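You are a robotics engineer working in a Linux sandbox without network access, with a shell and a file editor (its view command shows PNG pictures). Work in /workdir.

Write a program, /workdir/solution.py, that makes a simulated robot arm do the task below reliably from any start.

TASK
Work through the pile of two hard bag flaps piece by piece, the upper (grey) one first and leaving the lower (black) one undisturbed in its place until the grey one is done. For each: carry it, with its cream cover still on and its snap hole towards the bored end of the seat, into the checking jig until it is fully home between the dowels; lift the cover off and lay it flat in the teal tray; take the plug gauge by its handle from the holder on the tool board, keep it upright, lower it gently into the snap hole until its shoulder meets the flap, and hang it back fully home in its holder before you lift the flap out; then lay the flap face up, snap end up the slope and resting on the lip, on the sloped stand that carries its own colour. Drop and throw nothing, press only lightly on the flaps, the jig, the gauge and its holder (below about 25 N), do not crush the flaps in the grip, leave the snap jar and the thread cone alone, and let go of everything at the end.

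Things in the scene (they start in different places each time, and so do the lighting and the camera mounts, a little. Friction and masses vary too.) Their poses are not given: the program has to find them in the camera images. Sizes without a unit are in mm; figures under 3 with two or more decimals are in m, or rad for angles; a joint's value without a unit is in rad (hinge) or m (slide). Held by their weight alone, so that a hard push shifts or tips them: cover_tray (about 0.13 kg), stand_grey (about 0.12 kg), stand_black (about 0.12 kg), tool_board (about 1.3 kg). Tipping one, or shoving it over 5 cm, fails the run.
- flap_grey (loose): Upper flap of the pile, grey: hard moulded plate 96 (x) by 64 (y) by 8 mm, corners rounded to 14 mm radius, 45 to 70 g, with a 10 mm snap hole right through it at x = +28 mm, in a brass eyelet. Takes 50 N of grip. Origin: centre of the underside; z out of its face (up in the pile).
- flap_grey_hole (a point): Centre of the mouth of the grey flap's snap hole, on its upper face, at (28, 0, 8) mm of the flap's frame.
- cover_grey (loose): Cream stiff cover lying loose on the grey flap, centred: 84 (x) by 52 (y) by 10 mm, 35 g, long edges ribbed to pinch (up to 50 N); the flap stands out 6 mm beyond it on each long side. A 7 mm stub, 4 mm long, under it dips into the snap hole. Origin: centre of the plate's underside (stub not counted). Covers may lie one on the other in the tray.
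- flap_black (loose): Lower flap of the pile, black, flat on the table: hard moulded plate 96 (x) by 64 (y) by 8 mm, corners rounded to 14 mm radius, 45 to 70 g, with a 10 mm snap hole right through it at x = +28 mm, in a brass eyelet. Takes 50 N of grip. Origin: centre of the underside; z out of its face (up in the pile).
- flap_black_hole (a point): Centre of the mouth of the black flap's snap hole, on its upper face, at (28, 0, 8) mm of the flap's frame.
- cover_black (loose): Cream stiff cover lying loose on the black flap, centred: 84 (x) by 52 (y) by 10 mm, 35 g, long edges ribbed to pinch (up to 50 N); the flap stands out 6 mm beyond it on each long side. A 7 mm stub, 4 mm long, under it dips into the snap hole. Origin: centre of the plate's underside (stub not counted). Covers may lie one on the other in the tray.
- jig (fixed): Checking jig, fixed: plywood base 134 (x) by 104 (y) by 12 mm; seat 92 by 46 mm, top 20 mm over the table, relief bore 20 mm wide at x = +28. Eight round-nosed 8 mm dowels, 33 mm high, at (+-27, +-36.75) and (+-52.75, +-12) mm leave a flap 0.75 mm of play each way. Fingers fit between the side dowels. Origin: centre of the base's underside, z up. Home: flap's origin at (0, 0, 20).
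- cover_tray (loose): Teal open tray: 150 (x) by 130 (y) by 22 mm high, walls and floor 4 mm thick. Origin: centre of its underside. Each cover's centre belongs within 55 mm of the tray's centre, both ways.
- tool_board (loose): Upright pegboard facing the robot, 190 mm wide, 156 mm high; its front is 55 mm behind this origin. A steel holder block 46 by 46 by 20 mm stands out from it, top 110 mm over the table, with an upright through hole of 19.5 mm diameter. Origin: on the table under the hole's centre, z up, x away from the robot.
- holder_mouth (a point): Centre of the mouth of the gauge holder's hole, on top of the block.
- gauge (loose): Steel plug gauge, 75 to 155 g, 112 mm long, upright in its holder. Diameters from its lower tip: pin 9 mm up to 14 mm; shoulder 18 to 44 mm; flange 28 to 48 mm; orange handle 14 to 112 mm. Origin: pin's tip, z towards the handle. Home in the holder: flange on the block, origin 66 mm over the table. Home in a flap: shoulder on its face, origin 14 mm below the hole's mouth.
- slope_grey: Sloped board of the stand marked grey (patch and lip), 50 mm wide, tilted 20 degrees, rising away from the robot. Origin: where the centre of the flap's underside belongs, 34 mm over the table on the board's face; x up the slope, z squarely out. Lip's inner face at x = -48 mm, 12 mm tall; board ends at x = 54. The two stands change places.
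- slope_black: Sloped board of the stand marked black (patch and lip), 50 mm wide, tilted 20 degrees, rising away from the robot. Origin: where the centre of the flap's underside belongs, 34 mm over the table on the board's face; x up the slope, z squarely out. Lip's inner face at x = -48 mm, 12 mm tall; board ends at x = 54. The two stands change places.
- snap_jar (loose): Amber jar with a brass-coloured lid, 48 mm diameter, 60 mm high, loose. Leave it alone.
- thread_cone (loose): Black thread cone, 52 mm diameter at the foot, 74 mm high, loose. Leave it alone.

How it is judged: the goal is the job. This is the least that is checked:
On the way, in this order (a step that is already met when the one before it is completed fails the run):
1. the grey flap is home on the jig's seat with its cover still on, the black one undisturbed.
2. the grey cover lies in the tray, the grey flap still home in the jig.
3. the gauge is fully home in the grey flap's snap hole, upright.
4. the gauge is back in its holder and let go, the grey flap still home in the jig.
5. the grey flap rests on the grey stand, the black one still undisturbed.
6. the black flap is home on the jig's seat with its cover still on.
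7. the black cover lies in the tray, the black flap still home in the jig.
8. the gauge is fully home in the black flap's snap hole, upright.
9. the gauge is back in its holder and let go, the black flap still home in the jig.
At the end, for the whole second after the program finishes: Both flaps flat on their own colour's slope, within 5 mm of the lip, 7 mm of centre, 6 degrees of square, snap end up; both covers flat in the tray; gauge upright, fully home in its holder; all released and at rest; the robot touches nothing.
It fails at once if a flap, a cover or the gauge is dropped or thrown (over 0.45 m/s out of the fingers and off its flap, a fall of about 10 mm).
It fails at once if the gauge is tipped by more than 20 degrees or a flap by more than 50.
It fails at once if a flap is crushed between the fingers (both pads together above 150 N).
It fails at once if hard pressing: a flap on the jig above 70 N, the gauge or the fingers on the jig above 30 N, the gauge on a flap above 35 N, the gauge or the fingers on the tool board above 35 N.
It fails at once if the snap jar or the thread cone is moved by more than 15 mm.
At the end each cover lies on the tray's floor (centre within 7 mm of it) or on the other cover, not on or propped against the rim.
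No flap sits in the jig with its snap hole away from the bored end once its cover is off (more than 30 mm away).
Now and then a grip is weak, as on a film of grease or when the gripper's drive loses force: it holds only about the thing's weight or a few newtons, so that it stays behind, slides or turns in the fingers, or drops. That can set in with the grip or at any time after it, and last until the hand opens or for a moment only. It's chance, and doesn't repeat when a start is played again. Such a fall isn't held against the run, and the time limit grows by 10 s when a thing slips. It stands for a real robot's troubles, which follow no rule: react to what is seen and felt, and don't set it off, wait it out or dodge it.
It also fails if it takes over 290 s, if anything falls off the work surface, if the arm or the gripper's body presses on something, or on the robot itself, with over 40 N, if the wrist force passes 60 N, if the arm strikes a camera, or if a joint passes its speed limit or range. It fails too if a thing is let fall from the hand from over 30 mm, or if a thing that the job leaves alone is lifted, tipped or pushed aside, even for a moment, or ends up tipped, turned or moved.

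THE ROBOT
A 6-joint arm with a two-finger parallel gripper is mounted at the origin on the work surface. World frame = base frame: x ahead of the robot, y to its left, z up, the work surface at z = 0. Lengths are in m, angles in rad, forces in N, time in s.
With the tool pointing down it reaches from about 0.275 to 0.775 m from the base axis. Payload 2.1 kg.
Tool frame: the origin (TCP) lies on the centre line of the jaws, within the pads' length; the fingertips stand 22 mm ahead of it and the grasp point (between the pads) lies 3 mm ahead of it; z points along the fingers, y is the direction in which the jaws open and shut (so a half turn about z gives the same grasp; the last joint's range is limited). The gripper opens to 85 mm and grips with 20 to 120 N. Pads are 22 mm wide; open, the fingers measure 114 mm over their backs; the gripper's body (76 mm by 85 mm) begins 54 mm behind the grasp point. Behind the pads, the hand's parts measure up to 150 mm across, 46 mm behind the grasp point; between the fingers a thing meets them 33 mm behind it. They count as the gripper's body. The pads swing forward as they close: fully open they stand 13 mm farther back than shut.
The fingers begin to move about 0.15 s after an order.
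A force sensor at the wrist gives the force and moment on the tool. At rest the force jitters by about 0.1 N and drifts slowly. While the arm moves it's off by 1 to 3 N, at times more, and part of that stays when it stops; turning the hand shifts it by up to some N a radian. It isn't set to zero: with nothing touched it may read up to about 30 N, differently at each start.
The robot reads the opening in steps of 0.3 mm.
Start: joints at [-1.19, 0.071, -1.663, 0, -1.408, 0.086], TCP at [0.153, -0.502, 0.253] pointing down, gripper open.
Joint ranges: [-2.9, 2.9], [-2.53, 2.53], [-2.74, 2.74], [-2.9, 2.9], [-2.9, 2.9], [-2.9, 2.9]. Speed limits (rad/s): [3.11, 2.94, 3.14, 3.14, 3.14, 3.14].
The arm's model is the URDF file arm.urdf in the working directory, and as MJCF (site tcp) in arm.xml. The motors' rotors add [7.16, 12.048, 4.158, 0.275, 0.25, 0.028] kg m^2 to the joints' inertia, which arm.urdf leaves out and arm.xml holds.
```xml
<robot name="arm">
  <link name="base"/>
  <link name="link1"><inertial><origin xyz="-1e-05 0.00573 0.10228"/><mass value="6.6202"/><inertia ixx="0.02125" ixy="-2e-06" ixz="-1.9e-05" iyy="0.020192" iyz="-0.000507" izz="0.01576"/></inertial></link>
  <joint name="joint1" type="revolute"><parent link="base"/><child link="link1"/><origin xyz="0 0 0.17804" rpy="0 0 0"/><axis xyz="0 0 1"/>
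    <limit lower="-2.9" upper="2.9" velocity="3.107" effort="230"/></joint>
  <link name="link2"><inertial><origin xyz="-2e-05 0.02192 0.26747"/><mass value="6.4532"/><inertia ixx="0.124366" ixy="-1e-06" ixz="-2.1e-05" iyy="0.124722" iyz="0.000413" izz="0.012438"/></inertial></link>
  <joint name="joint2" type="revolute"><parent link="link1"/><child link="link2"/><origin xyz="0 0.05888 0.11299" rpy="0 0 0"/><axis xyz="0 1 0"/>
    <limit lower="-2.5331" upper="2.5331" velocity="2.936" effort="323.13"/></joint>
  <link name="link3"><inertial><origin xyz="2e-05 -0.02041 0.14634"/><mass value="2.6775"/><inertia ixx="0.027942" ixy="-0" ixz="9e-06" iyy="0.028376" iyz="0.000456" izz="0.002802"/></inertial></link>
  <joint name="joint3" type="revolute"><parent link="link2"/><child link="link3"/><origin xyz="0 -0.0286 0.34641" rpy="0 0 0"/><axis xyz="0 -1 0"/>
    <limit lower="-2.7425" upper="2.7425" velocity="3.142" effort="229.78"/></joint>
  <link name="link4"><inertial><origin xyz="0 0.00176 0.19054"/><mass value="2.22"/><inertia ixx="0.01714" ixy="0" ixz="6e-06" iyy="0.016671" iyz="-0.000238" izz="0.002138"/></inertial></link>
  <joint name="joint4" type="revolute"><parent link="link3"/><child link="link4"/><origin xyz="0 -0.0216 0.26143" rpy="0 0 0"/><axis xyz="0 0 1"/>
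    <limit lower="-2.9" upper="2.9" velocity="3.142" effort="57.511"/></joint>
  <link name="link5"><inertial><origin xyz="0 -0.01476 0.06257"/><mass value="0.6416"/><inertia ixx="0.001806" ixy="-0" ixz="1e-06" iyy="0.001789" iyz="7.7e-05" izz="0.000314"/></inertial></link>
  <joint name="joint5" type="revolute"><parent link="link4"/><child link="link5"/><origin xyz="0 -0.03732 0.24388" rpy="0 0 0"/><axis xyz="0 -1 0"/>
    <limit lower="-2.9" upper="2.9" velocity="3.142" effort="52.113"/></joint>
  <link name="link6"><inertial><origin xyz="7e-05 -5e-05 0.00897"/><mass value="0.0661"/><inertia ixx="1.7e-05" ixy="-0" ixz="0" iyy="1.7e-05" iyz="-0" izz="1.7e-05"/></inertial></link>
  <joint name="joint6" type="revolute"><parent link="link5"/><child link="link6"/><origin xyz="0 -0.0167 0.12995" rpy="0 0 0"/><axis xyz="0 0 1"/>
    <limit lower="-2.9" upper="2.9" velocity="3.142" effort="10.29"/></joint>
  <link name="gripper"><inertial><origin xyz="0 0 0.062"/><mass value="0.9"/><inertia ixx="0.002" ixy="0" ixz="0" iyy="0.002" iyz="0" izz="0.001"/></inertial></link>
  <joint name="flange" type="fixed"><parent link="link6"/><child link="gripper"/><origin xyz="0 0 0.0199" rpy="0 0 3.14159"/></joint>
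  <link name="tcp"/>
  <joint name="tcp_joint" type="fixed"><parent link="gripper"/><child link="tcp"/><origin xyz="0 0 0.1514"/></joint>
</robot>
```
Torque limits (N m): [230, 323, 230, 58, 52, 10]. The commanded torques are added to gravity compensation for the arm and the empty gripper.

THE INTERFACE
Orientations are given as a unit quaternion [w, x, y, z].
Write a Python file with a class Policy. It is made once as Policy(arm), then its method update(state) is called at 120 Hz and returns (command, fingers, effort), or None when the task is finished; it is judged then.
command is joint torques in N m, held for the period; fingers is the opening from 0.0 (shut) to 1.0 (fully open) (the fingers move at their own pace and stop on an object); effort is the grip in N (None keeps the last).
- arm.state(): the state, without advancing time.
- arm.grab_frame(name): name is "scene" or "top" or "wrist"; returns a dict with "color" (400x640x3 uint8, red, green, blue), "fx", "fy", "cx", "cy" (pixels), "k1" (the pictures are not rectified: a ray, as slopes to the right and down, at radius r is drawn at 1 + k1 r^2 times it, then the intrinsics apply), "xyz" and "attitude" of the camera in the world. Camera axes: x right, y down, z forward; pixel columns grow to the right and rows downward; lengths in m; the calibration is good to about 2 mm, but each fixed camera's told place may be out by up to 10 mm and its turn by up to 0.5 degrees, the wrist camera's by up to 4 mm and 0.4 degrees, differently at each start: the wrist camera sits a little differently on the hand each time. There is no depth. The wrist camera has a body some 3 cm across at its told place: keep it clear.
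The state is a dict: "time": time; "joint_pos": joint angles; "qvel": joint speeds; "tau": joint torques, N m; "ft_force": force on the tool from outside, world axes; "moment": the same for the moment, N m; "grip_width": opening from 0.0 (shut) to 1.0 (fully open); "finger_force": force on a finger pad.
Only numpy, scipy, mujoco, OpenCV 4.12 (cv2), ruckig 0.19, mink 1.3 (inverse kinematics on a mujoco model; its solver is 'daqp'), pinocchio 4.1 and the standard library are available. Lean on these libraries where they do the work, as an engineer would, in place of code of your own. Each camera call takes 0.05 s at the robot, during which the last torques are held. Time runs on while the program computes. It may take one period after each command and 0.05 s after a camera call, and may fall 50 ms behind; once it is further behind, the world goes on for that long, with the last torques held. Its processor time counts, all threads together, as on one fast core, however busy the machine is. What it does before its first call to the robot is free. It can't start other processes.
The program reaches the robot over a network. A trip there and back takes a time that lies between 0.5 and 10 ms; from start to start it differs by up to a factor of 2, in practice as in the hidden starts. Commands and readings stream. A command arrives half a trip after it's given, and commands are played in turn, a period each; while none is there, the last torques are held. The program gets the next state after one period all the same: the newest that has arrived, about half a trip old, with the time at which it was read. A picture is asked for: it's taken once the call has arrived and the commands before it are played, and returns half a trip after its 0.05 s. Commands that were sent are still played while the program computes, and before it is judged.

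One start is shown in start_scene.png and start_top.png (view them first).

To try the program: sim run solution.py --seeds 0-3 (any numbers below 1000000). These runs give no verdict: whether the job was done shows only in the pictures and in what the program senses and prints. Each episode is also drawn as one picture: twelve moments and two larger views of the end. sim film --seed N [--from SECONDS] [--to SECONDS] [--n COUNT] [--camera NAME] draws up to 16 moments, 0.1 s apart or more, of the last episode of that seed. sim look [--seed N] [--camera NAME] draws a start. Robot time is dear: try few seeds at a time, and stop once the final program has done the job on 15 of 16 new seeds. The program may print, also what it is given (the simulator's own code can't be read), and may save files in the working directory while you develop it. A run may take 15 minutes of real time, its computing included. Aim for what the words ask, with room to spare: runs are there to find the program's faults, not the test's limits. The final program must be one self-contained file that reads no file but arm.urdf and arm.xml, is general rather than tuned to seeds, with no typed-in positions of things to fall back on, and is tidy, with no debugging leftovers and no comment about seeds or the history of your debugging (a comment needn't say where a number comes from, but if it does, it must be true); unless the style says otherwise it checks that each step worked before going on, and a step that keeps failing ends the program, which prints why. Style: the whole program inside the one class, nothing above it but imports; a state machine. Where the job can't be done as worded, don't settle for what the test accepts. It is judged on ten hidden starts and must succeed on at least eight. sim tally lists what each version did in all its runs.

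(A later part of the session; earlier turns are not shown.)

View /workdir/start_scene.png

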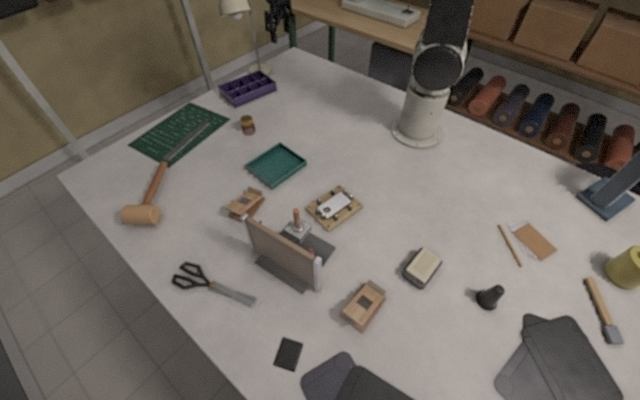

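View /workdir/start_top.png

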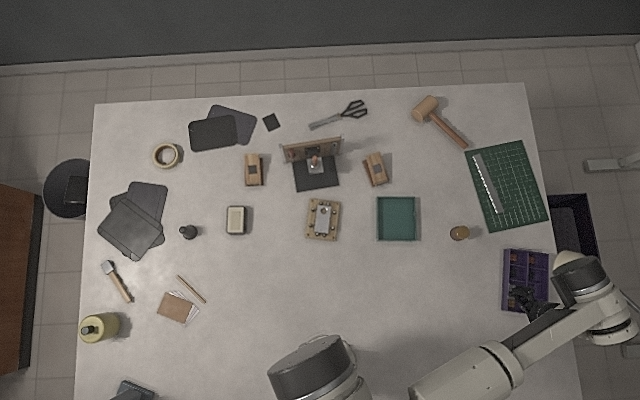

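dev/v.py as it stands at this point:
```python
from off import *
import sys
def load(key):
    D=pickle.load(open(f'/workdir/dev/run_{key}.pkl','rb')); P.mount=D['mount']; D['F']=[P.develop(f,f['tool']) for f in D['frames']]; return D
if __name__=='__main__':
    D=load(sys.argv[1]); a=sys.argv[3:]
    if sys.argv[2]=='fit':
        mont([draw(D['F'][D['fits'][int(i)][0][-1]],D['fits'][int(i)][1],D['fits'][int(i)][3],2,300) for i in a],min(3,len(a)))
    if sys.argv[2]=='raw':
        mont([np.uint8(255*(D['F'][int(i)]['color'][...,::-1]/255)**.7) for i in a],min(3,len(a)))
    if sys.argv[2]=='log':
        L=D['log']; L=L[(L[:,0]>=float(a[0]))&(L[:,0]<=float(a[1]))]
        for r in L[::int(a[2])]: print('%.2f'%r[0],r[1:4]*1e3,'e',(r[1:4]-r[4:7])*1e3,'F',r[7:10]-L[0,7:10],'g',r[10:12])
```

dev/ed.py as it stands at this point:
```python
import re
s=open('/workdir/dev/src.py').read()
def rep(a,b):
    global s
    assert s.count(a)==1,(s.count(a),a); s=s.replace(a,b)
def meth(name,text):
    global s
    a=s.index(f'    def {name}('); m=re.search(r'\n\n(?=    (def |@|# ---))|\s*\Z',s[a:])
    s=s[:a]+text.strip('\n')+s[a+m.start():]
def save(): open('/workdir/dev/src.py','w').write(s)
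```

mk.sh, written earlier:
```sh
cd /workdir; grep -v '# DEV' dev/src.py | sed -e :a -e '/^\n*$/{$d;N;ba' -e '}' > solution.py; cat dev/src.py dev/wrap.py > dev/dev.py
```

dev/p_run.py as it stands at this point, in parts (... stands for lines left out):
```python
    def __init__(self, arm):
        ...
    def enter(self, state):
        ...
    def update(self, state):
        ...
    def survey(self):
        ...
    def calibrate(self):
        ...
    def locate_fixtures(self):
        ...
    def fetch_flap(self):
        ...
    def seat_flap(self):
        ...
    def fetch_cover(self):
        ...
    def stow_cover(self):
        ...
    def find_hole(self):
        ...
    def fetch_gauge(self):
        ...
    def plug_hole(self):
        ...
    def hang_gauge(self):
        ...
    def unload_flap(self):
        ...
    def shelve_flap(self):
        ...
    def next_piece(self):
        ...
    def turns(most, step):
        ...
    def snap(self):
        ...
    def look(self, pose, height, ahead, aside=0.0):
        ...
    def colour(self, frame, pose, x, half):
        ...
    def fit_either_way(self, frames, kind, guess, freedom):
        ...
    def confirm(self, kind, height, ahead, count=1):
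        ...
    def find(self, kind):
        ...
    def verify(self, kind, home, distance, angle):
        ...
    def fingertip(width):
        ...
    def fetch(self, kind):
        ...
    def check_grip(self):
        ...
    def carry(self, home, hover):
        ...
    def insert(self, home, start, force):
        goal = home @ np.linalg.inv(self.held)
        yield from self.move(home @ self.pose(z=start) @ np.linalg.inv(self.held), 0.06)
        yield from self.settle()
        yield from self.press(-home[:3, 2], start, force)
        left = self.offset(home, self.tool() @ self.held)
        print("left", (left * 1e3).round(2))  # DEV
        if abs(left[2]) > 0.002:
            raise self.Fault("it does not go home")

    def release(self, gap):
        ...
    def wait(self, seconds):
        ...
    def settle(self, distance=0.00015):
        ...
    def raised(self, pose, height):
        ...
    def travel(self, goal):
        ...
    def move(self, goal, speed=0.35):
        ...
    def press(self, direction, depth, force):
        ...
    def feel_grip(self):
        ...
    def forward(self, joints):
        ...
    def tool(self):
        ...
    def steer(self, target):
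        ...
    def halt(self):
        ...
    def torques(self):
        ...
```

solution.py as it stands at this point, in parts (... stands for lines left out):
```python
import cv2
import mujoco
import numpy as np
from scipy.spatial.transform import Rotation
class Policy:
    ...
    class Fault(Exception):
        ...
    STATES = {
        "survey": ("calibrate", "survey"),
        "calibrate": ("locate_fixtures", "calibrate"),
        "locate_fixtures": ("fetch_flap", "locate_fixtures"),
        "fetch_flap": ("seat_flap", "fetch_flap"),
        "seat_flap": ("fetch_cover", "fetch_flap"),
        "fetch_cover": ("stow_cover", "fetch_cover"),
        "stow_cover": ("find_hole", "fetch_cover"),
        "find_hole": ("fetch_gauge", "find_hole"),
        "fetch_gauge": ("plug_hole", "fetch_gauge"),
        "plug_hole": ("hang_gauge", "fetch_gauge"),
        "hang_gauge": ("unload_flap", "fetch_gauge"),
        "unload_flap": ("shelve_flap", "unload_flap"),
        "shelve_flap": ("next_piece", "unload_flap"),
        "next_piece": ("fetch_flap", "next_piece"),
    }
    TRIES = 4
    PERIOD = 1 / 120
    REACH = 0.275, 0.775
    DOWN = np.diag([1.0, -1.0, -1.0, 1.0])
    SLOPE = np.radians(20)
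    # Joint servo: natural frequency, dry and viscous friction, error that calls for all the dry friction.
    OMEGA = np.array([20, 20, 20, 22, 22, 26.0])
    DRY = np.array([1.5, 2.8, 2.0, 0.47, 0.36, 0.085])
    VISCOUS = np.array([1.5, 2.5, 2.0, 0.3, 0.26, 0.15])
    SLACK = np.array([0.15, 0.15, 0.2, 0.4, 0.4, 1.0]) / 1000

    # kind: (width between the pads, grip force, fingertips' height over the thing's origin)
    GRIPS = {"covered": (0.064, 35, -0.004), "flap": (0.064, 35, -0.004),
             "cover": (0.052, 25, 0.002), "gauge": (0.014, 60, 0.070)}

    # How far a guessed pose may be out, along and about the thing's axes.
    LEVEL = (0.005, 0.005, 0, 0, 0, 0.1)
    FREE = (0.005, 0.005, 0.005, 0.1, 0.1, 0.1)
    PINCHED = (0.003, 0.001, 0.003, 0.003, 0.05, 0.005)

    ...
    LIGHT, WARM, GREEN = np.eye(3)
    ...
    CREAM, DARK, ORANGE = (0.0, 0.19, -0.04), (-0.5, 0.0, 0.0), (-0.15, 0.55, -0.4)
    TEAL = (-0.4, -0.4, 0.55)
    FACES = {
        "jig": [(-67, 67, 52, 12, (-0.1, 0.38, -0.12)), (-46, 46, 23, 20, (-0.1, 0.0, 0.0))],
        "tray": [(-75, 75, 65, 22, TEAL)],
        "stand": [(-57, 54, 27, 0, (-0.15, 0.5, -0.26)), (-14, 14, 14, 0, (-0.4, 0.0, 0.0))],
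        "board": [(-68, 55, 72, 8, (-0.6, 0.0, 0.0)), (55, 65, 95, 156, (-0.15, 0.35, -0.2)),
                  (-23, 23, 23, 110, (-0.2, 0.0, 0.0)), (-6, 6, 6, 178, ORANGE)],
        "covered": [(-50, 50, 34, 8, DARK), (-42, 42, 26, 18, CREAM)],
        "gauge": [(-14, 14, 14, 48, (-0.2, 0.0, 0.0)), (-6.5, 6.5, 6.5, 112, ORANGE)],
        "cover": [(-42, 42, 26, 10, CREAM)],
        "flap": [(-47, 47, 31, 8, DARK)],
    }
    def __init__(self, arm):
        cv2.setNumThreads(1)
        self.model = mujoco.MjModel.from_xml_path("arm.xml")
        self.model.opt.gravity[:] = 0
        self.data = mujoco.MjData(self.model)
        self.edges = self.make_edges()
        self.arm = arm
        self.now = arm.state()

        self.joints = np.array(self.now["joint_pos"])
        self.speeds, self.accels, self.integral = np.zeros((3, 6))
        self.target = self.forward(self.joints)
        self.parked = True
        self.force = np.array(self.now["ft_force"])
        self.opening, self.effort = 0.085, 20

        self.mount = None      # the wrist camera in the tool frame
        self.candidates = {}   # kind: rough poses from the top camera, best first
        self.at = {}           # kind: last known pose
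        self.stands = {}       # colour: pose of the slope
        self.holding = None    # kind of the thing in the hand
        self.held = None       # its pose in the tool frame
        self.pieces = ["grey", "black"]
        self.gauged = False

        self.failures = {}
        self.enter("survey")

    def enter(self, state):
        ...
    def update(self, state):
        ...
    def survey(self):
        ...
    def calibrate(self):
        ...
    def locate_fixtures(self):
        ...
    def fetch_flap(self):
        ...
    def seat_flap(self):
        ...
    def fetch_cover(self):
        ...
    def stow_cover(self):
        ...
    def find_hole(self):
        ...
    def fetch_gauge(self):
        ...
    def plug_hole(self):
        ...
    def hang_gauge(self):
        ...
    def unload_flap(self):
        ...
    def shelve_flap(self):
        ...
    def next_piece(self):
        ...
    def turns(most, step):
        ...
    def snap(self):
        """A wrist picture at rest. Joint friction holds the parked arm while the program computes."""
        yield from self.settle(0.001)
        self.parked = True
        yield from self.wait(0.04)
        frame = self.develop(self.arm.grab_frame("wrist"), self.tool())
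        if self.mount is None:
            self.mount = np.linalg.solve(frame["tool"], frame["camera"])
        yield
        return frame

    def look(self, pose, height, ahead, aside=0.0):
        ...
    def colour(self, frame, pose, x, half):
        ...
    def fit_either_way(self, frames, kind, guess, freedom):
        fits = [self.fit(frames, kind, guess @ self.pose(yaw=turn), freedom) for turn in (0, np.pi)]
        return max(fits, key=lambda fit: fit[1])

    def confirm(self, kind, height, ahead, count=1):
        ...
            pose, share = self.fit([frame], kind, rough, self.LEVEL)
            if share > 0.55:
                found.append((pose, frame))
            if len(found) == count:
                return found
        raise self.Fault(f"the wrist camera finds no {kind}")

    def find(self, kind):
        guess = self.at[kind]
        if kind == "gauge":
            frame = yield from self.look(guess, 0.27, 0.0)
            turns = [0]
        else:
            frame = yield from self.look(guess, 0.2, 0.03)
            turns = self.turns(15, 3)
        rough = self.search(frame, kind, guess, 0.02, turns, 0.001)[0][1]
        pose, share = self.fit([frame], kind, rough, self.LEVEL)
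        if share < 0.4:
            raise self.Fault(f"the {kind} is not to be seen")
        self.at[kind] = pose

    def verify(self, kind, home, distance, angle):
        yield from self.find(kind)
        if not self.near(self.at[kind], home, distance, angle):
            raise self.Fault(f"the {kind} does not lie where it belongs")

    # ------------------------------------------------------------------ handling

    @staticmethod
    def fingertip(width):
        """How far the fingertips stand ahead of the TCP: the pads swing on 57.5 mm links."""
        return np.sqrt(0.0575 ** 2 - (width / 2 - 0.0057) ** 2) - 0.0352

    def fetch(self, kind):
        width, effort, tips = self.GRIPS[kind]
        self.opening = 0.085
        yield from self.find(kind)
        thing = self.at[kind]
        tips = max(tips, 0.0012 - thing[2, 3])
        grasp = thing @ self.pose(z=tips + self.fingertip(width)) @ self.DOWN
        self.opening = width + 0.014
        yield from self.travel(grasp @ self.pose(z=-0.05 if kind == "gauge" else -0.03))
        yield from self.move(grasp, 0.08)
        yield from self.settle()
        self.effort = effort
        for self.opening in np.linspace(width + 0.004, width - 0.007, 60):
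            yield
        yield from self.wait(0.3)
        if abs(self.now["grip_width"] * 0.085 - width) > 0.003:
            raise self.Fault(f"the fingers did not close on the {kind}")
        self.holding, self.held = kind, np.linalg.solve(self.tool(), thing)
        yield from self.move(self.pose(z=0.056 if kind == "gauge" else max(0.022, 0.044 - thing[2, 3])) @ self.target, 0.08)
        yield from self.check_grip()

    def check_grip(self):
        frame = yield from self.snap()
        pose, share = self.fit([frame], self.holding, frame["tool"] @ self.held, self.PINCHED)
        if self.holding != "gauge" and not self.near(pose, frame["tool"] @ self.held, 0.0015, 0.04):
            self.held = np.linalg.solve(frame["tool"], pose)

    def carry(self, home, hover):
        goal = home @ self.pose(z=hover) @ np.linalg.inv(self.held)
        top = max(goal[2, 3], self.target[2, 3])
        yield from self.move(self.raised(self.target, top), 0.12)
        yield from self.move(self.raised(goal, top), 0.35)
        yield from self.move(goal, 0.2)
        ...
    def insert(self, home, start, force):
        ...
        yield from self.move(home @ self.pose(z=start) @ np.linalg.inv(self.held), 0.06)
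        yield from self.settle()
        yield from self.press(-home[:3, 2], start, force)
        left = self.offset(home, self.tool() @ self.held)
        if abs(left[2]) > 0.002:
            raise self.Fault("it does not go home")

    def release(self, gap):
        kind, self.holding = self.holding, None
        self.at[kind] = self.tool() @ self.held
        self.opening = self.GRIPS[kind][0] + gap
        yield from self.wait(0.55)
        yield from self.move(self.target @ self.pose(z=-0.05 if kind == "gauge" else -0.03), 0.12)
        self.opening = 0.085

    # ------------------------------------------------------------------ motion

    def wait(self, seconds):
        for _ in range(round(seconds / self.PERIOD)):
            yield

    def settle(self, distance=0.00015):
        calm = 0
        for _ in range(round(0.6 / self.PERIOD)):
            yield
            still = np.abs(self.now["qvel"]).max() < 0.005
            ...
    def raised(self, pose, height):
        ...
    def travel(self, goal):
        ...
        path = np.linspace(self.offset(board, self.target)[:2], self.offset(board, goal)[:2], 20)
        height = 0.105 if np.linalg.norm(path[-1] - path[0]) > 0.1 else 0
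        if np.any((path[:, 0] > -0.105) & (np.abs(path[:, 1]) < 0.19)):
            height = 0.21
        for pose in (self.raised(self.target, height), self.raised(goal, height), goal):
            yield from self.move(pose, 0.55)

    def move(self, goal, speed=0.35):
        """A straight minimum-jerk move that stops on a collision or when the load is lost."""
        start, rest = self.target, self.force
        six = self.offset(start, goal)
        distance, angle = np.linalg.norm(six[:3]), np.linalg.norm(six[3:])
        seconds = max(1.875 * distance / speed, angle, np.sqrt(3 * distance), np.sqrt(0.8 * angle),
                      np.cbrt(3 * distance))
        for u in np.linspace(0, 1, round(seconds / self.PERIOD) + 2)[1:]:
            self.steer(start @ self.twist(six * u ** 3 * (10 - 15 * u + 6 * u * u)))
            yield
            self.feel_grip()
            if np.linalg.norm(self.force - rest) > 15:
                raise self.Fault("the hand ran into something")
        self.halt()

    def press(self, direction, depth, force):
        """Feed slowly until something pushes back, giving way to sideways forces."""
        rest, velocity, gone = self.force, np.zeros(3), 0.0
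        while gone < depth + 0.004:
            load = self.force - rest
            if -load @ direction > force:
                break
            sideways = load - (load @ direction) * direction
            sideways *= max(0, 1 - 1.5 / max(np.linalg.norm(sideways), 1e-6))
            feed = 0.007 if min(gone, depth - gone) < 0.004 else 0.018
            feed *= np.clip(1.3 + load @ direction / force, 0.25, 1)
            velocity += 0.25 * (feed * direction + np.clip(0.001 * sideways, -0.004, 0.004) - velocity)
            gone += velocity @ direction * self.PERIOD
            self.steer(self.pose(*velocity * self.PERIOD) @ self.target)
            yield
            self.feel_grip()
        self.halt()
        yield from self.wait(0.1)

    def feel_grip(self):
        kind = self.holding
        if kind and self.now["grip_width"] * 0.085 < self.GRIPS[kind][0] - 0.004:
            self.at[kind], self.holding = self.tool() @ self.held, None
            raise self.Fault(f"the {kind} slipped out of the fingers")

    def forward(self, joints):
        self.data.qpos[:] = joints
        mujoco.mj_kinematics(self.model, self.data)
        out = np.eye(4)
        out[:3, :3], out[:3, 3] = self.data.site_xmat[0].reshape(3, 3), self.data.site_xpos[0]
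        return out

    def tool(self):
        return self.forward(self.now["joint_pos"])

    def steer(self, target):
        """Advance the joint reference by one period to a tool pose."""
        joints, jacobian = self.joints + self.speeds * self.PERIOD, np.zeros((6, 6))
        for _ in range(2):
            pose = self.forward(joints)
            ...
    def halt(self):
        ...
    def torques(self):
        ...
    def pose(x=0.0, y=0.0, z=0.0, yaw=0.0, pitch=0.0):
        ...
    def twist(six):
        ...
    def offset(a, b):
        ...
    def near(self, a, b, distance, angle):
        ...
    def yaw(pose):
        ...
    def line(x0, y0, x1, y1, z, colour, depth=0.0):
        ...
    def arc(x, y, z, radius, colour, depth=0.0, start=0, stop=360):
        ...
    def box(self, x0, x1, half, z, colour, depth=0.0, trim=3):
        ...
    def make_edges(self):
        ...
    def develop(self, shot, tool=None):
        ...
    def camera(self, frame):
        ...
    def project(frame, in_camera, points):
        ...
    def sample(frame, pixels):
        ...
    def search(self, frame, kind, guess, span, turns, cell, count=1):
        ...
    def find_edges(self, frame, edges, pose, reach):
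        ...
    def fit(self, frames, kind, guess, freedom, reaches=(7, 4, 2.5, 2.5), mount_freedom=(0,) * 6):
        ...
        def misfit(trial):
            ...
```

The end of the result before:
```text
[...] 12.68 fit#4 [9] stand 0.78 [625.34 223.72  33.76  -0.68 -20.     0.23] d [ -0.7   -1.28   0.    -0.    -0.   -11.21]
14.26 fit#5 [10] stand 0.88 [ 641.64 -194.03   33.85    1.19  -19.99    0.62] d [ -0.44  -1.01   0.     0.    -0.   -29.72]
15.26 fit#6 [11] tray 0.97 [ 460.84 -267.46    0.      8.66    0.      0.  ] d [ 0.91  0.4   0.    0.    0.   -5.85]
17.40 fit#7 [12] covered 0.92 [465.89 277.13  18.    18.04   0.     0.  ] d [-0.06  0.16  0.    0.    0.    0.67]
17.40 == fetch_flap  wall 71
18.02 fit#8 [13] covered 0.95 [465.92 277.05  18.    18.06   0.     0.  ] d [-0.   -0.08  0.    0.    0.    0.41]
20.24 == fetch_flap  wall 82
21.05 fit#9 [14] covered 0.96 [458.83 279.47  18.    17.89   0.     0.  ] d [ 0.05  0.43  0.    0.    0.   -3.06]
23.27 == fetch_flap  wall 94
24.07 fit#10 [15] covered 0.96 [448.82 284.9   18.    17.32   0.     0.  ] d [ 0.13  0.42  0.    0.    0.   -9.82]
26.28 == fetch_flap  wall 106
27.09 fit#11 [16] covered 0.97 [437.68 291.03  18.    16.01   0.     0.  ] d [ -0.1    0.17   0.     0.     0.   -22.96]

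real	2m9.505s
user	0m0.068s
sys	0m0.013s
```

```bash
cd /workdir/dev; python3 v.py 0.24586 log 19.3 20.6 3
```

```text
19.30 [465.89 277.07  30.  ] e [-0.02  0.02  0.06] F [0. 0. 0.] g [78.11  0.  ]
19.32 [465.88 277.08  30.  ] e [-0.03  0.04  0.07] F [ 0.06 -0.01 -0.02] g [78.11  0.  ]
19.35 [465.9  277.08  30.01] e [-0.01  0.03  0.08] F [0.13 0.15 0.01] g [78.11  0.  ]
19.38 [465.9  277.08  30.  ] e [-0.02  0.04  0.07] F [ 0.08 -0.04  0.03] g [78.11  0.  ]
19.40 [465.89 277.08  30.  ] e [-0.02  0.03  0.06] F [0.22 0.07 0.03] g [78.11  0.  ]
19.43 [465.89 277.08  30.  ] e [-0.02  0.03  0.07] F [0.15 0.05 0.06] g [78.11  0.  ]
19.45 [465.89 277.08  29.99] e [-0.02  0.03  0.06] F [ 0.17 -0.13  0.08] g [78.11  0.  ]
19.48 [465.89 277.06  30.  ] e [-0.03  0.01  0.06] F [0.18 0.17 0.  ] g [78.11  0.  ]
19.50 [465.89 277.08  30.  ] e [-0.03  0.03  0.06] F [0.03 0.08 0.12] g [78.11  0.  ]
19.52 [465.88 277.07  29.99] e [-0.03  0.02  0.06] F [ 0.22 -0.03 -0.17] g [76.56  0.  ]
19.55 [465.9  277.08  30.01] e [-0.01  0.03  0.07] F [ 0.14  0.11 -0.1 ] g [73.47  0.  ]
19.57 [465.9  277.07  30.01] e [-0.02  0.03  0.07] F [0.21 0.09 0.04] g [70.12  0.  ]
19.60 [465.89 277.07  30.  ] e [-0.02  0.02  0.06] F [ 0.13  0.02 -0.01] g [67.02  0.  ]
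19.62 [465.9  277.08  30.  ] e [-0.01  0.03  0.07] F [ 0.08 -0.07 -0.01] g [65.99  0.  ]
19.65 [465.9  277.07  30.01] e [-0.02  0.02  0.08] F [ 0.2   0.03 -0.04] g [65.22  0.  ]
19.68 [465.89 277.08  30.  ] e [-0.02  0.03  0.07] F [0.01 0.08 0.09] g [64.7  0. ]
19.70 [465.9  277.07  30.  ] e [-0.02  0.02  0.07] F [ 0.14 -0.03  0.07] g [64.19  0.  ]
19.73 [465.91 277.08  30.03] e [-0.    0.03  0.1 ] F [-0.39 -0.39  4.05] g [63.67  3.36]
19.75 [465.94 277.1   30.09] e [0.02 0.05 0.15] F [-2.58 -1.29 13.87] g [63.16 17.76]
19.77 [465.93 277.1   30.16] e [0.02 0.05 0.23] F [-3.04 -1.27 20.96] g [62.9 30.3]
19.80 [465.95 277.11  30.23] e [0.04 0.06 0.3 ] F [-3.12 -1.56 16.84] g [62.9  34.05]
19.82 [465.95 277.11  30.24] e [0.04 0.06 0.3 ] F [-3.   -1.37 16.17] g [62.9  34.36]
19.85 [465.95 277.12  30.25] e [0.03 0.07 0.31] F [-3.02 -1.36 16.09] g [62.9  34.36]
19.88 [465.95 277.1   30.24] e [0.03 0.05 0.3 ] F [-2.92 -1.32 16.01] g [62.9  34.36]
19.90 [465.95 277.11  30.23] e [0.03 0.06 0.3 ] F [-3.06 -1.34 15.85] g [62.9  34.36]
19.93 [465.93 277.09  30.22] e [0.02 0.04 0.28] F [-3.01 -1.36 15.8 ] g [62.9  34.36]
19.95 [465.95 277.1   30.24] e [0.03 0.05 0.3 ] F [-3.05 -1.33 16.03] g [62.9  34.36]
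19.98 [465.94 277.11  30.24] e [0.02 0.06 0.3 ] F [-3.05 -1.42 15.98] g [62.9  34.36]
20.00 [465.95 277.1   30.23] e [0.04 0.05 0.3 ] F [-3.01 -1.24 15.98] g [62.9  34.36]
20.02 [465.94 277.11  30.24] e [0.03 0.06 0.3 ] F [-3.03 -1.3  15.91] g [62.9  34.36]
20.05 [465.94 277.09  30.23] e [0.03 0.04 0.3 ] F [-3.07 -1.34 16.01] g [62.9  34.36]
20.07 [465.94 277.1   30.22] e [0.03 0.05 0.29] F [-3.05 -1.46 15.98] g [62.9  34.36]
20.10 [465.93 277.1   30.22] e [0.01 0.05 0.29] F [-3.02 -1.38 15.85] g [62.9  34.36]
20.12 [465.94 277.11  30.23] e [0.03 0.06 0.3 ] F [-3.11 -1.36 16.06] g [62.9  34.36]
20.15 [465.95 277.1   30.23] e [0.03 0.05 0.3 ] F [-3.11 -1.46 15.92] g [62.9  34.36]
20.18 [465.94 277.1   30.23] e [0.03 0.05 0.26] F [-3.14 -1.3  16.06] g [62.9  34.36]
20.20 [465.94 277.09  30.23] e [0.02 0.05 0.11] F [-2.48 -0.91 15.43] g [62.9  34.36]
20.23 [465.93 277.09  30.33] e [ 0.02  0.04 -0.12] F [0.23 0.21 5.24] g [62.64 36.92]
20.25 [465.97 277.14  30.55] e [ 0.05  0.09 -0.06] F [-0.24 -0.13 -1.87] g [62.64 38.62]
20.27 [466.07 277.21  30.76] e [0.18 0.16 0.12] F [0.64 0.54 0.03] g [62.64 38.64]
20.30 [465.95 277.11  30.66] e [ 0.23  0.06 -0.24] F [ 0.07 -0.08 -1.71] g [62.64 38.64]
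20.32 [465.7  277.04  30.72] e [ 0.39 -0.01 -0.81] F [ 0.29 -0.14 -2.27] g [62.64 38.65]
20.35 [465.21 277.02  31.3 ] e [ 0.65 -0.04 -1.36] F [ 0.61  0.12 -2.19] g [62.64 38.65]
20.38 [464.35 277.03  32.53] e [ 0.91 -0.03 -1.83] F [ 0.91 -0.02 -2.07] g [62.64 38.65]
20.40 [463.05 277.05  34.46] e [ 1.13 -0.02 -2.19] F [ 0.18 -0.13 -2.64] g [62.64 38.65]
20.43 [461.32 277.07  37.11] e [ 1.31 -0.01 -2.43] F [ 1.15  0.68 -1.96] g [64.19  0.  ]
20.45 [459.18 277.07  40.42] e [ 1.46 -0.02 -2.57] F [ 1.09  0.43 -1.84] g [67.28  0.  ]
20.48 [456.69 277.1   44.32] e [ 1.57 -0.   -2.61] F [ 0.76 -0.26 -1.18] g [70.63  0.  ]
20.50 [453.88 277.14  48.7 ] e [ 1.65  0.02 -2.59] F [ 0.61  0.48 -0.78] g [74.24  0.  ]
20.52 [450.83 277.16  53.44] e [ 1.69  0.02 -2.52] F [ 0.43  0.52 -0.2 ] g [77.34  0.  ]
20.55 [447.6  277.18  58.39] e [ 1.69  0.03 -2.44] F [-0.14 -0.09 -0.06] g [80.69  0.  ]
20.57 [444.25 277.19  63.44] e [ 1.62  0.02 -2.35] F [-0.54 -0.64  0.16] g [83.78  0.  ]
20.60 [440.93 277.23  68.5 ] e [ 1.55  0.04 -2.2 ] F [-1.06 -0.6  -0.26] g [84.81  0.  ]
```

```bash
cd /workdir/dev; python3 - <<'E'
from ed import *
rep('''        self.force = np.array(self.now["ft_force"])
''','''        self.force = self.tare = np.array(self.now["ft_force"])
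''')
rep('''        self.parked = True
        yield from self.wait(0.04)
''','''        self.parked = True
        yield from self.wait(0.04)
        self.tare = self.force
''')
rep('''        self.gauged = False

''','''        self.gauged = False
        self.lost = False      # the thing being worked on has left the fingers unplanned
        self.retreat = 0.0     # how far the hand has to back out before it is free to travel

''')
rep("(0.064, 35, -0.004), \"flap\": (0.064, 35,","(0.064, 25, -0.005), \"flap\": (0.064, 25,"); rep("25, -0.004)","25, -0.005)"); rep("(0.052, 25, 0.002)","(0.052, 20, 0.0015)"); rep("(0.014, 60,","(0.014, 40,")
meth('find','''
    def find(self, kind):
        """Measure a loose thing's pose, starting from where it was last known to be."""
        guess = self.at[kind]
        if self.lost:
            guess = yield from self.find_fallen(kind)
        if kind == "gauge":
            frame = yield from self.look(guess, 0.27, 0.0)
        else:
            frame = yield from self.look(guess, 0.2, 0.03)
        rough = self.search(frame, kind, guess, 0.02, self.turns(0 if kind == "gauge" else 15, 3), 0.001)[0][1]
        pose, share = self.fit([frame], kind, rough, self.LEVEL)
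        if kind != "gauge":
            free, _ = self.fit([frame], kind, pose, self.FREE)
            if self.lost or share < 0.5 or not self.near(pose, free, 0.0025, 0.05):
                frames = [frame, (yield from self.look(rough @ self.pose(yaw=0.8), 0.23, 0.075))]
                eye = self.camera(frame)[:3, 3]
                ray = (rough[:3, 3] - eye) / (rough[2, 3] - eye[2])
                starts = [self.pose(*ray * (z - rough[2, 3])) @ rough for z in np.arange(0, 0.045, 0.008)]
                pose, share = max((self.fit_either_way(frames, kind, start, self.FREE) for start in starts),
                                  key=lambda fit: fit[1])
        self.lost = share < 0.35
        if self.lost:
            raise self.Fault(f"the {kind} is not to be seen")
        self.at[kind] = pose

    def find_fallen(self, kind):
        """A rough pose from a high view around the place where the thing was lost."""
        guess = self.pose(*self.at[kind][:2, 3], 0.014, self.yaw(self.at[kind]))
        frame = yield from self.look(guess, 0.34, 0.05)
        return self.search(frame, kind, guess, 0.08, self.turns(90, 6), 0.002)[0][1]
''')
rep("guess @ self.pose(yaw=turn), freedom) for turn in (0, np.pi)]","guess @ self.pose(yaw=turn), freedom, (12, 7, 4, 2.5, 2.5))\n                for turn in (0, np.pi)]")
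meth('fetch','''
    def fetch(self, kind):
        """Find a thing, pinch it and lift it clear."""
        width, effort, tips = self.GRIPS[kind]
        if not self.holding:
            yield from self.back_out(width + 0.014)
            yield from self.find(kind)
            thing = self.at[kind]
            tips = max(tips, 0.0012 - thing[2, 3])
            grasp = thing @ self.pose(z=tips + self.fingertip(width)) @ self.DOWN
            approach = 0.05 if kind == "gauge" else 0.03
            self.opening, self.effort = width + 0.014, effort
            yield from self.travel(grasp @ self.pose(z=-approach))
            self.retreat = approach
            yield from self.move(grasp, 0.08)
            self.opening = width + 0.003
            yield from self.settle()
            for self.opening in np.linspace(width + 0.002, width - 0.003, 8):
                yield from self.comply(0.05)
            self.opening = width - 0.007
            yield from self.comply(0.25)
            if abs(self.now["grip_width"] * 0.085 - width) > 0.003:
                raise self.Fault(f"the fingers did not close on the {kind}")
            self.holding, self.held = kind, np.linalg.solve(self.tool(), thing)
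        clear = self.at[kind][2, 3] + (0.056 if kind == "gauge" else 0.022)
        yield from self.move(self.raised(self.target @ self.held, max(clear, 0.042)) @ np.linalg.inv(self.held), 0.1)
        yield from self.check_grip()
''')
meth('release','''
    def release(self, gap):
        kind, self.holding = self.holding, None
        self.at[kind] = self.tool() @ self.held
        yield from self.back_out(self.GRIPS[kind][0] + gap)

    def back_out(self, opening):
        """If the hand is down among things, open it a little and withdraw it straight."""
        if self.retreat:
            self.opening = opening
            yield from self.comply(0.4)
            yield from self.move(self.target @ self.pose(z=-self.retreat), 0.15)
        self.opening, self.retreat = 0.085, 0.0
''')
meth('move','''
    def move(self, goal, speed=0.35):
        """A straight minimum-jerk move that stops on a collision or when the load is lost."""
        start = self.target
        six = self.offset(start, goal)
        distance, angle = np.linalg.norm(six[:3]), np.linalg.norm(six[3:])
        heading = start[:3, :3] @ six[:3] / max(distance, 1e-6)
        seconds = max(1.875 * distance / speed, angle, np.sqrt(3 * distance), np.sqrt(0.8 * angle),
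                      np.cbrt(3 * distance), self.PERIOD)
        u, pace, loaded = 0.0, 1.0, self.holding
        while u < 1 and pace > 0:
            u = min(1, u + pace * self.PERIOD / seconds)
            self.steer(start @ self.twist(six * u ** 3 * (10 - 15 * u + 6 * u * u)))
            yield
            if (self.tare - self.force) @ heading > 7 + 8 * angle + 15 * speed:
                raise self.Fault("the hand ran into something")
            if loaded and not self.still_holding():
                pace -= 0.06
        self.halt()
        if loaded and not self.holding:
            raise self.Fault(f"the {loaded} slipped out of the fingers")
''')
meth('press','''
    def press(self, direction, depth, force):
        """Feed slowly until something pushes back, giving way to sideways forces."""
        self.tare = self.force
        velocity, gone = np.zeros(3), 0.0
        while gone < depth + 0.003:
            load = self.force - self.tare
            push = -load @ direction
            if push > force:
                break
            feed = (0.007 if min(gone, depth - gone) < 0.0035 else 0.016) * np.clip(1.3 - push / force, 0.25, 1)
            velocity += 0.25 * (feed * direction + self.give(load + push * direction, 0.001) - velocity)
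            gone += velocity @ direction * self.PERIOD
            self.steer(self.pose(*velocity * self.PERIOD) @ self.target)
            yield
            if not self.still_holding():
                raise self.Fault("the load slipped out of the fingers")
        self.halt()
        yield from self.comply(0.12)

    def comply(self, seconds):
        """Stay put, but give way to whatever presses on the hand."""
        velocity = np.zeros(3)
        for _ in range(round(seconds / self.PERIOD)):
            velocity += 0.5 * (self.give(self.force - self.tare, 0.0005) - velocity)
            self.steer(self.pose(*velocity * self.PERIOD) @ self.target)
            yield
        self.halt()

    @staticmethod
    def give(load, gain):
        """The velocity with which the hand yields to a load, beyond the sensor's uncertainty."""
        size = np.linalg.norm(load)
        return load * np.clip(gain * (size - 1.8), 0, 0.006) / max(size, 1e-6)
''')
meth('feel_grip','''
    def still_holding(self):
        """False once the fingers have closed past the load; notes where it was lost."""
        kind = self.holding
        if kind and self.now["grip_width"] * 0.085 < self.GRIPS[kind][0] - 0.004:
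            self.at[kind], self.holding, self.lost = self.tool() @ self.held, None, True
        return self.holding is not None
''')
rep('print("left", (left * 1e3).round(2))','self.note(f"left {left * 1e3}")')
save()
E
sh mk.sh; cd ..; time sim run dev/dev.py --seeds 1; cat dev/run_*.txt
```

```text
seed 1: ran (42.12 s, 1.35 s of it while the program computed)
  peaks (forces smoothed over 0.04 s; joint_speed as a share of its limit): {'wrist_N': 20.32, 'joint_speed': 0.75}
  printed:
    key 0.24586
    26.8 s, grey flap, seat_flap: the covered does not lie where it belongs
    29.0 s, grey flap, fetch_flap: the covered is not to be seen
    32.1 s, grey flap, fetch_flap: the covered is not to be seen
    36.5 s, grey flap, fetch_flap: the hand ran into something
    40.8 s, grey flap, fetch_flap: the pose is out of the arm's reach
    Giving up: fetch_flap failed 4 times.
seed 1 drawn, picture: /workdir/pics/film_29_1.png
1 run
0.00 == survey  wall 0
0.65 == calibrate  wall 6
10.99 fit#0 [4] jig 0.95 [477.22  -7.85   0.   -10.24   0.     0.  ] d [ 1.27 -0.11  0.    0.    0.   13.25]
10.99 fit#1 [4] jig 0.85 [477.27  -7.87   0.   169.75   0.     0.  ] d [-1.31  0.12  0.    0.   -0.   13.13]
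10.99 fit#2 [2, 3, 4, 5, 6, 7] jig 0.96 [479.64 -11.91   0.   -10.36   0.     0.  ] d [ 3.1  -3.56  0.    0.    0.   -2.12]
10.99 == locate_fixtures  wall 47
11.60 fit#3 [8] gauge 0.86 [618.66  -0.36  66.     9.     0.     0.  ] d [-2.06  1.99  0.    0.    0.    0.08]
12.66 fit#4 [9] stand 0.80 [625.33 223.68  33.76  -1.67 -19.99   0.57] d [ -0.72  -0.32   0.     0.    -0.   -27.33]
14.22 fit#5 [10] stand 0.87 [ 641.68 -194.03   33.86    1.09  -19.99    0.65] d [ -0.4   -1.01  -0.     0.     0.   -31.32]
15.22 fit#6 [11] tray 0.98 [ 460.8  -267.48    0.      8.67    0.      0.  ] d [ 0.87  0.39  0.    0.    0.   -5.76]
17.33 fit#7 [12] covered 0.95 [465.88 277.13  18.    17.99   0.     0.  ] d [-0.08  0.16  0.    0.    0.   -0.26]
17.33 == fetch_flap  wall 72
17.88 fit#8 [13] covered 0.94 [465.89 277.08  18.    18.1    0.     0.  ] d [ 0.   -0.05  0.    0.    0.    2.06]
17.88 fit#9 [13] covered 0.95 [465.63 276.96  17.08  18.01   1.12  -0.07] d [-0.29 -0.02 -0.92 -1.18 19.55 -1.64]
20.48 fit#10 [14] covered 0.56 [465.41 276.83  42.67  18.04   1.21  -0.01] d [-0.42 -0.02  0.67 -0.16 21.02 -1.09]
20.48 == seat_flap  wall 87
22.20 fit#11 [15] covered 0.54 [479.72 -11.95  42.61 -10.34   0.26   0.  ] d [ 0.1  -0.13  0.63  0.01  4.65  0.61]
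24.18 left [-0.03  0.03  0.05 -0.02  0.05 -0.44]
25.77 fit#12 [16] covered 0.31 [461.81 -27.52  20.05 -10.99   0.    -0.  ] d [  2.12   0.64   0.     0.     0.   -62.95]
25.77 fit#13 [16] covered 0.39 [463.5  -27.37  21.18  -9.24  -7.24   0.76] d [   1.63    0.47    1.14   15.17 -126.12   31.43]
26.80 fit#14 [16, 17] covered 0.37 [453.46 -29.95  -1.38 -12.32   4.66   8.28] d [ -1.06  -1.14  -1.38 147.82  74.89 -91.74]
26.80 fit#15 [16, 17] covered 0.31 [451.06 -31.49  -4.23 171.85   7.58   1.94] d [  3.24   2.99  -4.23  34.62 132.15 -15.47]
26.80 fit#16 [16, 17] covered 0.37 [454.33 -29.47   0.31 -12.76   5.66   9.36] d [  -2.17   -1.23   -7.69  167.7    90.75 -101.48]
26.80 fit#17 [16, 17] covered 0.36 [453.6  -29.89  -0.97 167.87  -4.08  -7.73] d [   2.84    1.75   -8.97 -137.75  -65.5   -87.46]
26.80 fit#18 [16, 17] covered 0.33 [456.95 -28.     5.99 -13.37   6.67  13.83] d [  -1.67   -0.12  -10.01  246.95  103.05 -117.87]
26.80 fit#19 [16, 17] covered 0.34 [453.64 -29.86  -0.57 168.19  -3.02  -7.45] d [   4.71    2.39  -16.57 -131.95  -47.5   -80.51]
26.80 fit#20 [16, 17] covered 0.33 [458.07 -27.28   8.4  -14.07   8.1   15.55] d [  -2.56    0.06  -15.6   278.85  124.46 -134.95]
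26.80 fit#21 [16, 17] covered 0.36 [453.91 -29.74   0.06 168.04  -3.38  -7.82] d [   6.36    2.91  -23.94 -138.78  -53.37  -83.73]
26.80 fit#22 [16, 17] covered 0.29 [458.69 -27.8   10.45 -12.61   6.22  13.18] d [  -3.79   -1.06  -21.55  234.61   97.53 -103.21]
26.80 fit#23 [16, 17] covered 0.27 [461.67 -27.04  16.48 167.93  -3.63 -10.91] d [   0.93   -0.08  -15.52 -192.89  -55.35  -87.5 ]
26.80 fit#24 [16, 17] covered 0.20 [466.55 -21.36  30.84 -10.65  -0.55  26.4 ] d [  1.27   5.67  -9.16 460.3  -22.61 -53.76]
26.80 fit#25 [16, 17] covered 0.12 [467.54 -15.88  41.91 170.19   3.06 -40.33] d [  -1.54  -11.22    1.91 -702.43   66.03  -21.67]
26.80 == fetch_flap  wall 114
27.98 fit#26 [18] covered 0.39 [453.12 -30.25  -1.52 -11.76   5.01   8.07] d [  1.69  -0.03  -0.     0.    -0.   -42.91]
27.98 fit#27 [18] covered 0.41 [451.43 -29.55  -4.38 -12.49  12.18  12.88] d [ -1.53  -0.08  -3.02  85.72 120.79 -35.09]
28.99 fit#28 [18, 19] covered 0.31 [452.93 -30.12  -2.35 -12.96   6.12  11.27] d [  1.45  -0.25  -2.23  58.12  14.28 -66.73]
28.99 fit#29 [18, 19] covered 0.30 [453.36 -29.9   -1.52 167.12  -6.08 -11.87] d [ -1.77  -0.16  -1.42 -68.52 -13.55 -65.36]
28.99 fit#30 [18, 19] covered 0.35 [454.77 -28.85   2.7  -11.42   2.12  18.99] d [  2.01   0.91  -5.34 189.01 -51.79 -25.11]
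28.99 fit#31 [18, 19] covered 0.31 [454.73 -28.87   2.62 168.79  -1.74 -19.33] d [  -1.98   -0.87   -5.42 -194.66   57.54  -19.95]
28.99 fit#32 [18, 19] covered 0.32 [455.37 -28.57   4.04 -11.71   2.76  20.48] d [  1.83   0.36 -12.03 215.7  -42.58 -32.22]
28.99 fit#33 [18, 19] covered 0.29 [455.85 -28.34   5.12 169.01  -0.98 -21.9 ] d [  -2.17   -0.82  -10.98 -239.04   69.76  -11.52]
28.99 fit#34 [18, 19] covered 0.28 [455.58 -27.85   6.69 -12.13   4.07  23.03] d [  1.07   0.36 -17.52 261.09 -23.25 -44.35]
28.99 fit#35 [18, 19] covered 0.30 [456.14 -26.19  13.66 169.77   1.63 -28.99] d [  -0.79   -3.08  -10.87 -361.5   109.68   20.07]
28.99 fit#36 [18, 19] covered 0.12 [455.87 -26.96  30.5   -7.52  10.16  19.  ] d [ -1.34   3.58  -2.16 183.01 100.71   7.63]
28.99 fit#37 [18, 19] covered 0.14 [458.13 -27.14  36.1  172.87  -3.94 -18.42] d [  -0.46   -4.59    3.52 -174.06    3.48   40.07]
28.99 fit#38 [18, 19] covered 0.14 [458.59 -24.96  41.99  -7.71   0.84  23.52] d [ -0.54   6.52   1.02 264.65 -56.52  45.37]
28.99 fit#39 [18, 19] covered 0.18 [457.07 -30.14  35.51 167.81  -4.85  -7.8 ] d [  0.68  -0.28  -4.65   4.13   3.77 -49.85]
28.99 == fetch_flap  wall 122
31.12 fit#40 [21] covered 0.31 [463.47  14.27  14.   -10.07   0.     0.  ] d [  0.1   -0.78   0.     0.     0.   -65.46]
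31.12 fit#41 [21] covered 0.27 [464.35  12.75   7.33 -11.86  -2.98   3.63] d [  1.13  -1.34  -6.67  62.58 -53.04 -29.6 ]
32.10 fit#42 [21, 22] covered 0.29 [465.36  15.31   8.08 -10.44  -2.28   1.52] d [  3.83   0.38   8.08  25.05 -40.7  -71.43]
32.10 fit#43 [21, 22] covered 0.27 [464.65  15.35   7.12 168.87   7.85  -1.07] d [ -3.12  -0.34   7.12 -12.88 137.62 -82.51]
32.10 fit#44 [21, 22] covered 0.29 [465.39  15.18   8.26 -10.56  -3.39   1.19] d [  2.75   0.3    0.26  18.56 -59.93 -73.42]
32.10 fit#45 [21, 22] covered 0.27 [465.94  14.41  13.4  167.95  14.11  -1.95] d [ -3.38   0.41   5.4  -21.56 247.75 -95.27]
32.10 fit#46 [21, 22] covered 0.27 [466.18  13.95  10.45 -10.1   -0.5   -2.18] d [  2.54  -0.79  -5.55 -38.41  -7.47 -66.07]
32.10 fit#47 [21, 22] covered 0.24 [468.32  13.5   17.66 168.89   7.41  -1.82] d [ -4.72   1.     1.66 -26.31 130.52 -81.53]
32.10 fit#48 [21, 22] covered 0.23 [468.94  13.23  20.13 -11.39  -9.19   2.53] d [   4.24   -1.15   -3.87   37.01 -162.27  -84.82]
32.10 fit#49 [21, 22] covered 0.20 [468.92  12.83  21.5  170.43  12.21   1.46] d [ -4.27   1.55  -2.5   31.44 212.34 -59.32]
32.10 fit#50 [21, 22] covered 0.17 [466.18  10.75  28.45  -9.79   2.25  -5.56] d [  0.64  -3.87  -3.55 -95.8   42.1  -58.55]
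32.10 fit#51 [21, 22] covered 0.20 [470.37  12.92  29.2  172.37  18.98   5.59] d [ -4.57   1.25  -2.8  100.42 329.81 -38.73]
32.10 fit#52 [21, 22] covered 0.13 [463.96   9.86  44.75  -4.47   2.02 -15.77] d [  -2.6    -4.94    4.75 -275.71   30.67   36.84]
32.10 fit#53 [21, 22] covered 0.11 [469.64  10.8   40.54 176.06   6.31  10.61] d [ -2.95   3.39   0.54 182.71 113.56  31.13]
32.10 == fetch_flap  wall 137
34.30 fit#54 [24] covered 0.31 [455.03 -29.79  14.   -10.82   0.     0.  ] d [ -0.45   0.08   0.     0.     0.   -26.13]
34.30 fit#55 [24] covered 0.32 [456.15 -30.51  14.95 -10.2   -4.89  -2.68] d [  1.23  -0.49   0.95 -46.27 -85.65   8.77]
35.33 fit#56 [24, 25] covered 0.36 [452.97 -30.5   -2.93 -11.98   3.88   5.6 ] d [ -0.41  -1.09  -2.93  99.21  65.35 -49.64]
35.33 fit#57 [24, 25] covered 0.33 [452.44 -30.73  -3.42 168.96  -0.9   -4.43] d [  0.89   1.39  -3.42 -77.5  -14.59 -30.7 ]
35.33 fit#58 [24, 25] covered 0.36 [453.02 -30.45  -2.66 -12.08   4.11   6.01] d [ -1.49  -0.95 -10.66 106.51  69.17 -51.88]
35.33 fit#59 [24, 25] covered 0.33 [452.34 -30.97  -3.82 168.86  -1.36  -3.67] d [  2.07   1.57 -11.82 -64.47 -22.67 -32.6 ]
35.33 fit#60 [24, 25] covered 0.34 [453.56 -29.54  -0.4  -12.45   4.79  11.06] d [ -2.23   0.11 -16.4  195.18  77.98 -62.5 ]
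35.33 fit#61 [24, 25] covered 0.35 [452.53 -30.67  -3.47 167.8   -4.59  -6.1 ] d [   3.05    1.17  -19.47 -108.41  -77.39  -54.51]
35.33 fit#62 [24, 25] covered 0.35 [456.02 -28.31   5.75 -11.84   4.52  21.44] d [ -1.12   1.8  -18.25 375.66  69.69 -58.28]
35.33 fit#63 [24, 25] covered 0.33 [454.55 -28.79   2.39 168.33  -3.31 -15.64] d [   2.49   -1.08  -21.61 -273.99  -51.8   -48.61]
35.33 fit#64 [24, 25] covered 0.21 [461.41 -24.09  21.84 -11.26  -1.37  26.59] d [  2.4    6.91 -10.16 463.62 -31.36 -27.75]
35.33 fit#65 [24, 25] covered 0.24 [460.64 -23.4   25.11 171.12   5.71 -31.14] d [  -1.53   -7.46   -6.89 -543.45   95.11   34.48]
35.33 fit#66 [24, 25] covered 0.14 [459.83 -25.15  45.78  -9.45   2.98  16.53] d [ -0.11   5.69   5.78 288.43  51.29  -9.81]
35.33 fit#67 [24, 25] covered 0.18 [462.33 -24.63  43.45 169.51   4.2  -17.41] d [  -2.27   -6.6     3.45 -302.94   75.76   -9.14]
36.45 == fetch_flap  wall 156
38.02 fit#68 [26] covered 0.35 [452.21 -31.08  -3.   -11.9    3.87   5.6 ] d [ 0.36 -0.52  0.    0.   -0.    1.27]
38.02 fit#69 [26] covered 0.38 [451.78 -30.17  -4.06 -13.    11.01  10.59] d [ -0.53   0.69  -1.17  89.42 120.66 -36.35]
38.99 fit#70 [26, 27] covered 0.36 [453.02 -29.98  -2.05 -13.21   6.93  10.84] d [  0.6    0.53  -2.08  93.56  49.63 -28.89]
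38.99 fit#71 [26, 27] covered 0.37 [452.26 -30.53  -3.81 167.41  -5.78  -9.29] d [ -0.1    0.33  -3.8  -65.41 -31.54 -14.8 ]
38.99 fit#72 [26, 27] covered 0.33 [453.68 -29.37  -0.23 -12.77   6.66  14.77] d [  0.3    0.65  -8.33 161.26  45.38 -22.17]
38.99 fit#73 [26, 27] covered 0.32 [453.47 -29.6   -0.87 167.47  -6.04 -13.39] d [  -0.19   -0.32   -8.95 -136.9   -35.59  -15.73]
38.99 fit#74 [26, 27] covered 0.33 [454.43 -29.08   1.39 -12.59   5.8   17.11] d [  0.18   0.46 -14.75 201.88  30.81 -17.14]
38.99 fit#75 [26, 27] covered 0.27 [454.68 -28.58   3.08 168.43  -2.71 -19.43] d [  -0.19   -1.16  -13.11 -240.98   18.33   11.35]
38.99 fit#76 [26, 27] covered 0.27 [457.88 -26.08  14.82 -11.17   1.59  29.56] d [  1.31   4.64  -9.61 417.54 -34.03  25.68]
38.99 fit#77 [26, 27] covered 0.27 [457.34 -25.99  14.78 169.78   1.45 -29.78] d [  -0.77   -4.61   -9.68 -421.02   79.77   57.92]
38.99 fit#78 [26, 27] covered 0.24 [458.81 -26.15  26.56 -12.73   8.73  22.53] d [  0.75   5.12  -5.93 296.73  79.22 -33.34]
38.99 fit#79 [26, 27] covered 0.24 [458.75 -26.41  25.25 167.62  -6.71 -22.6 ] d [  -0.83   -4.73   -7.2  -297.38  -46.42  -18.9 ]
38.99 fit#80 [26, 27] covered 0.20 [457.84 -30.22  36.41 -10.95   3.37   8.09] d [-0.72  1.13 -3.77 42.35 -6.71 18.89]
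38.99 fit#81 [26, 27] covered 0.20 [460.02 -31.37  35.25 168.37  -4.27  -6.31] d [ -1.73  -0.35  -4.71 -12.06  -7.39   5.27]

real	3m4.479s
user	0m0.072s
sys	0m0.021s
```

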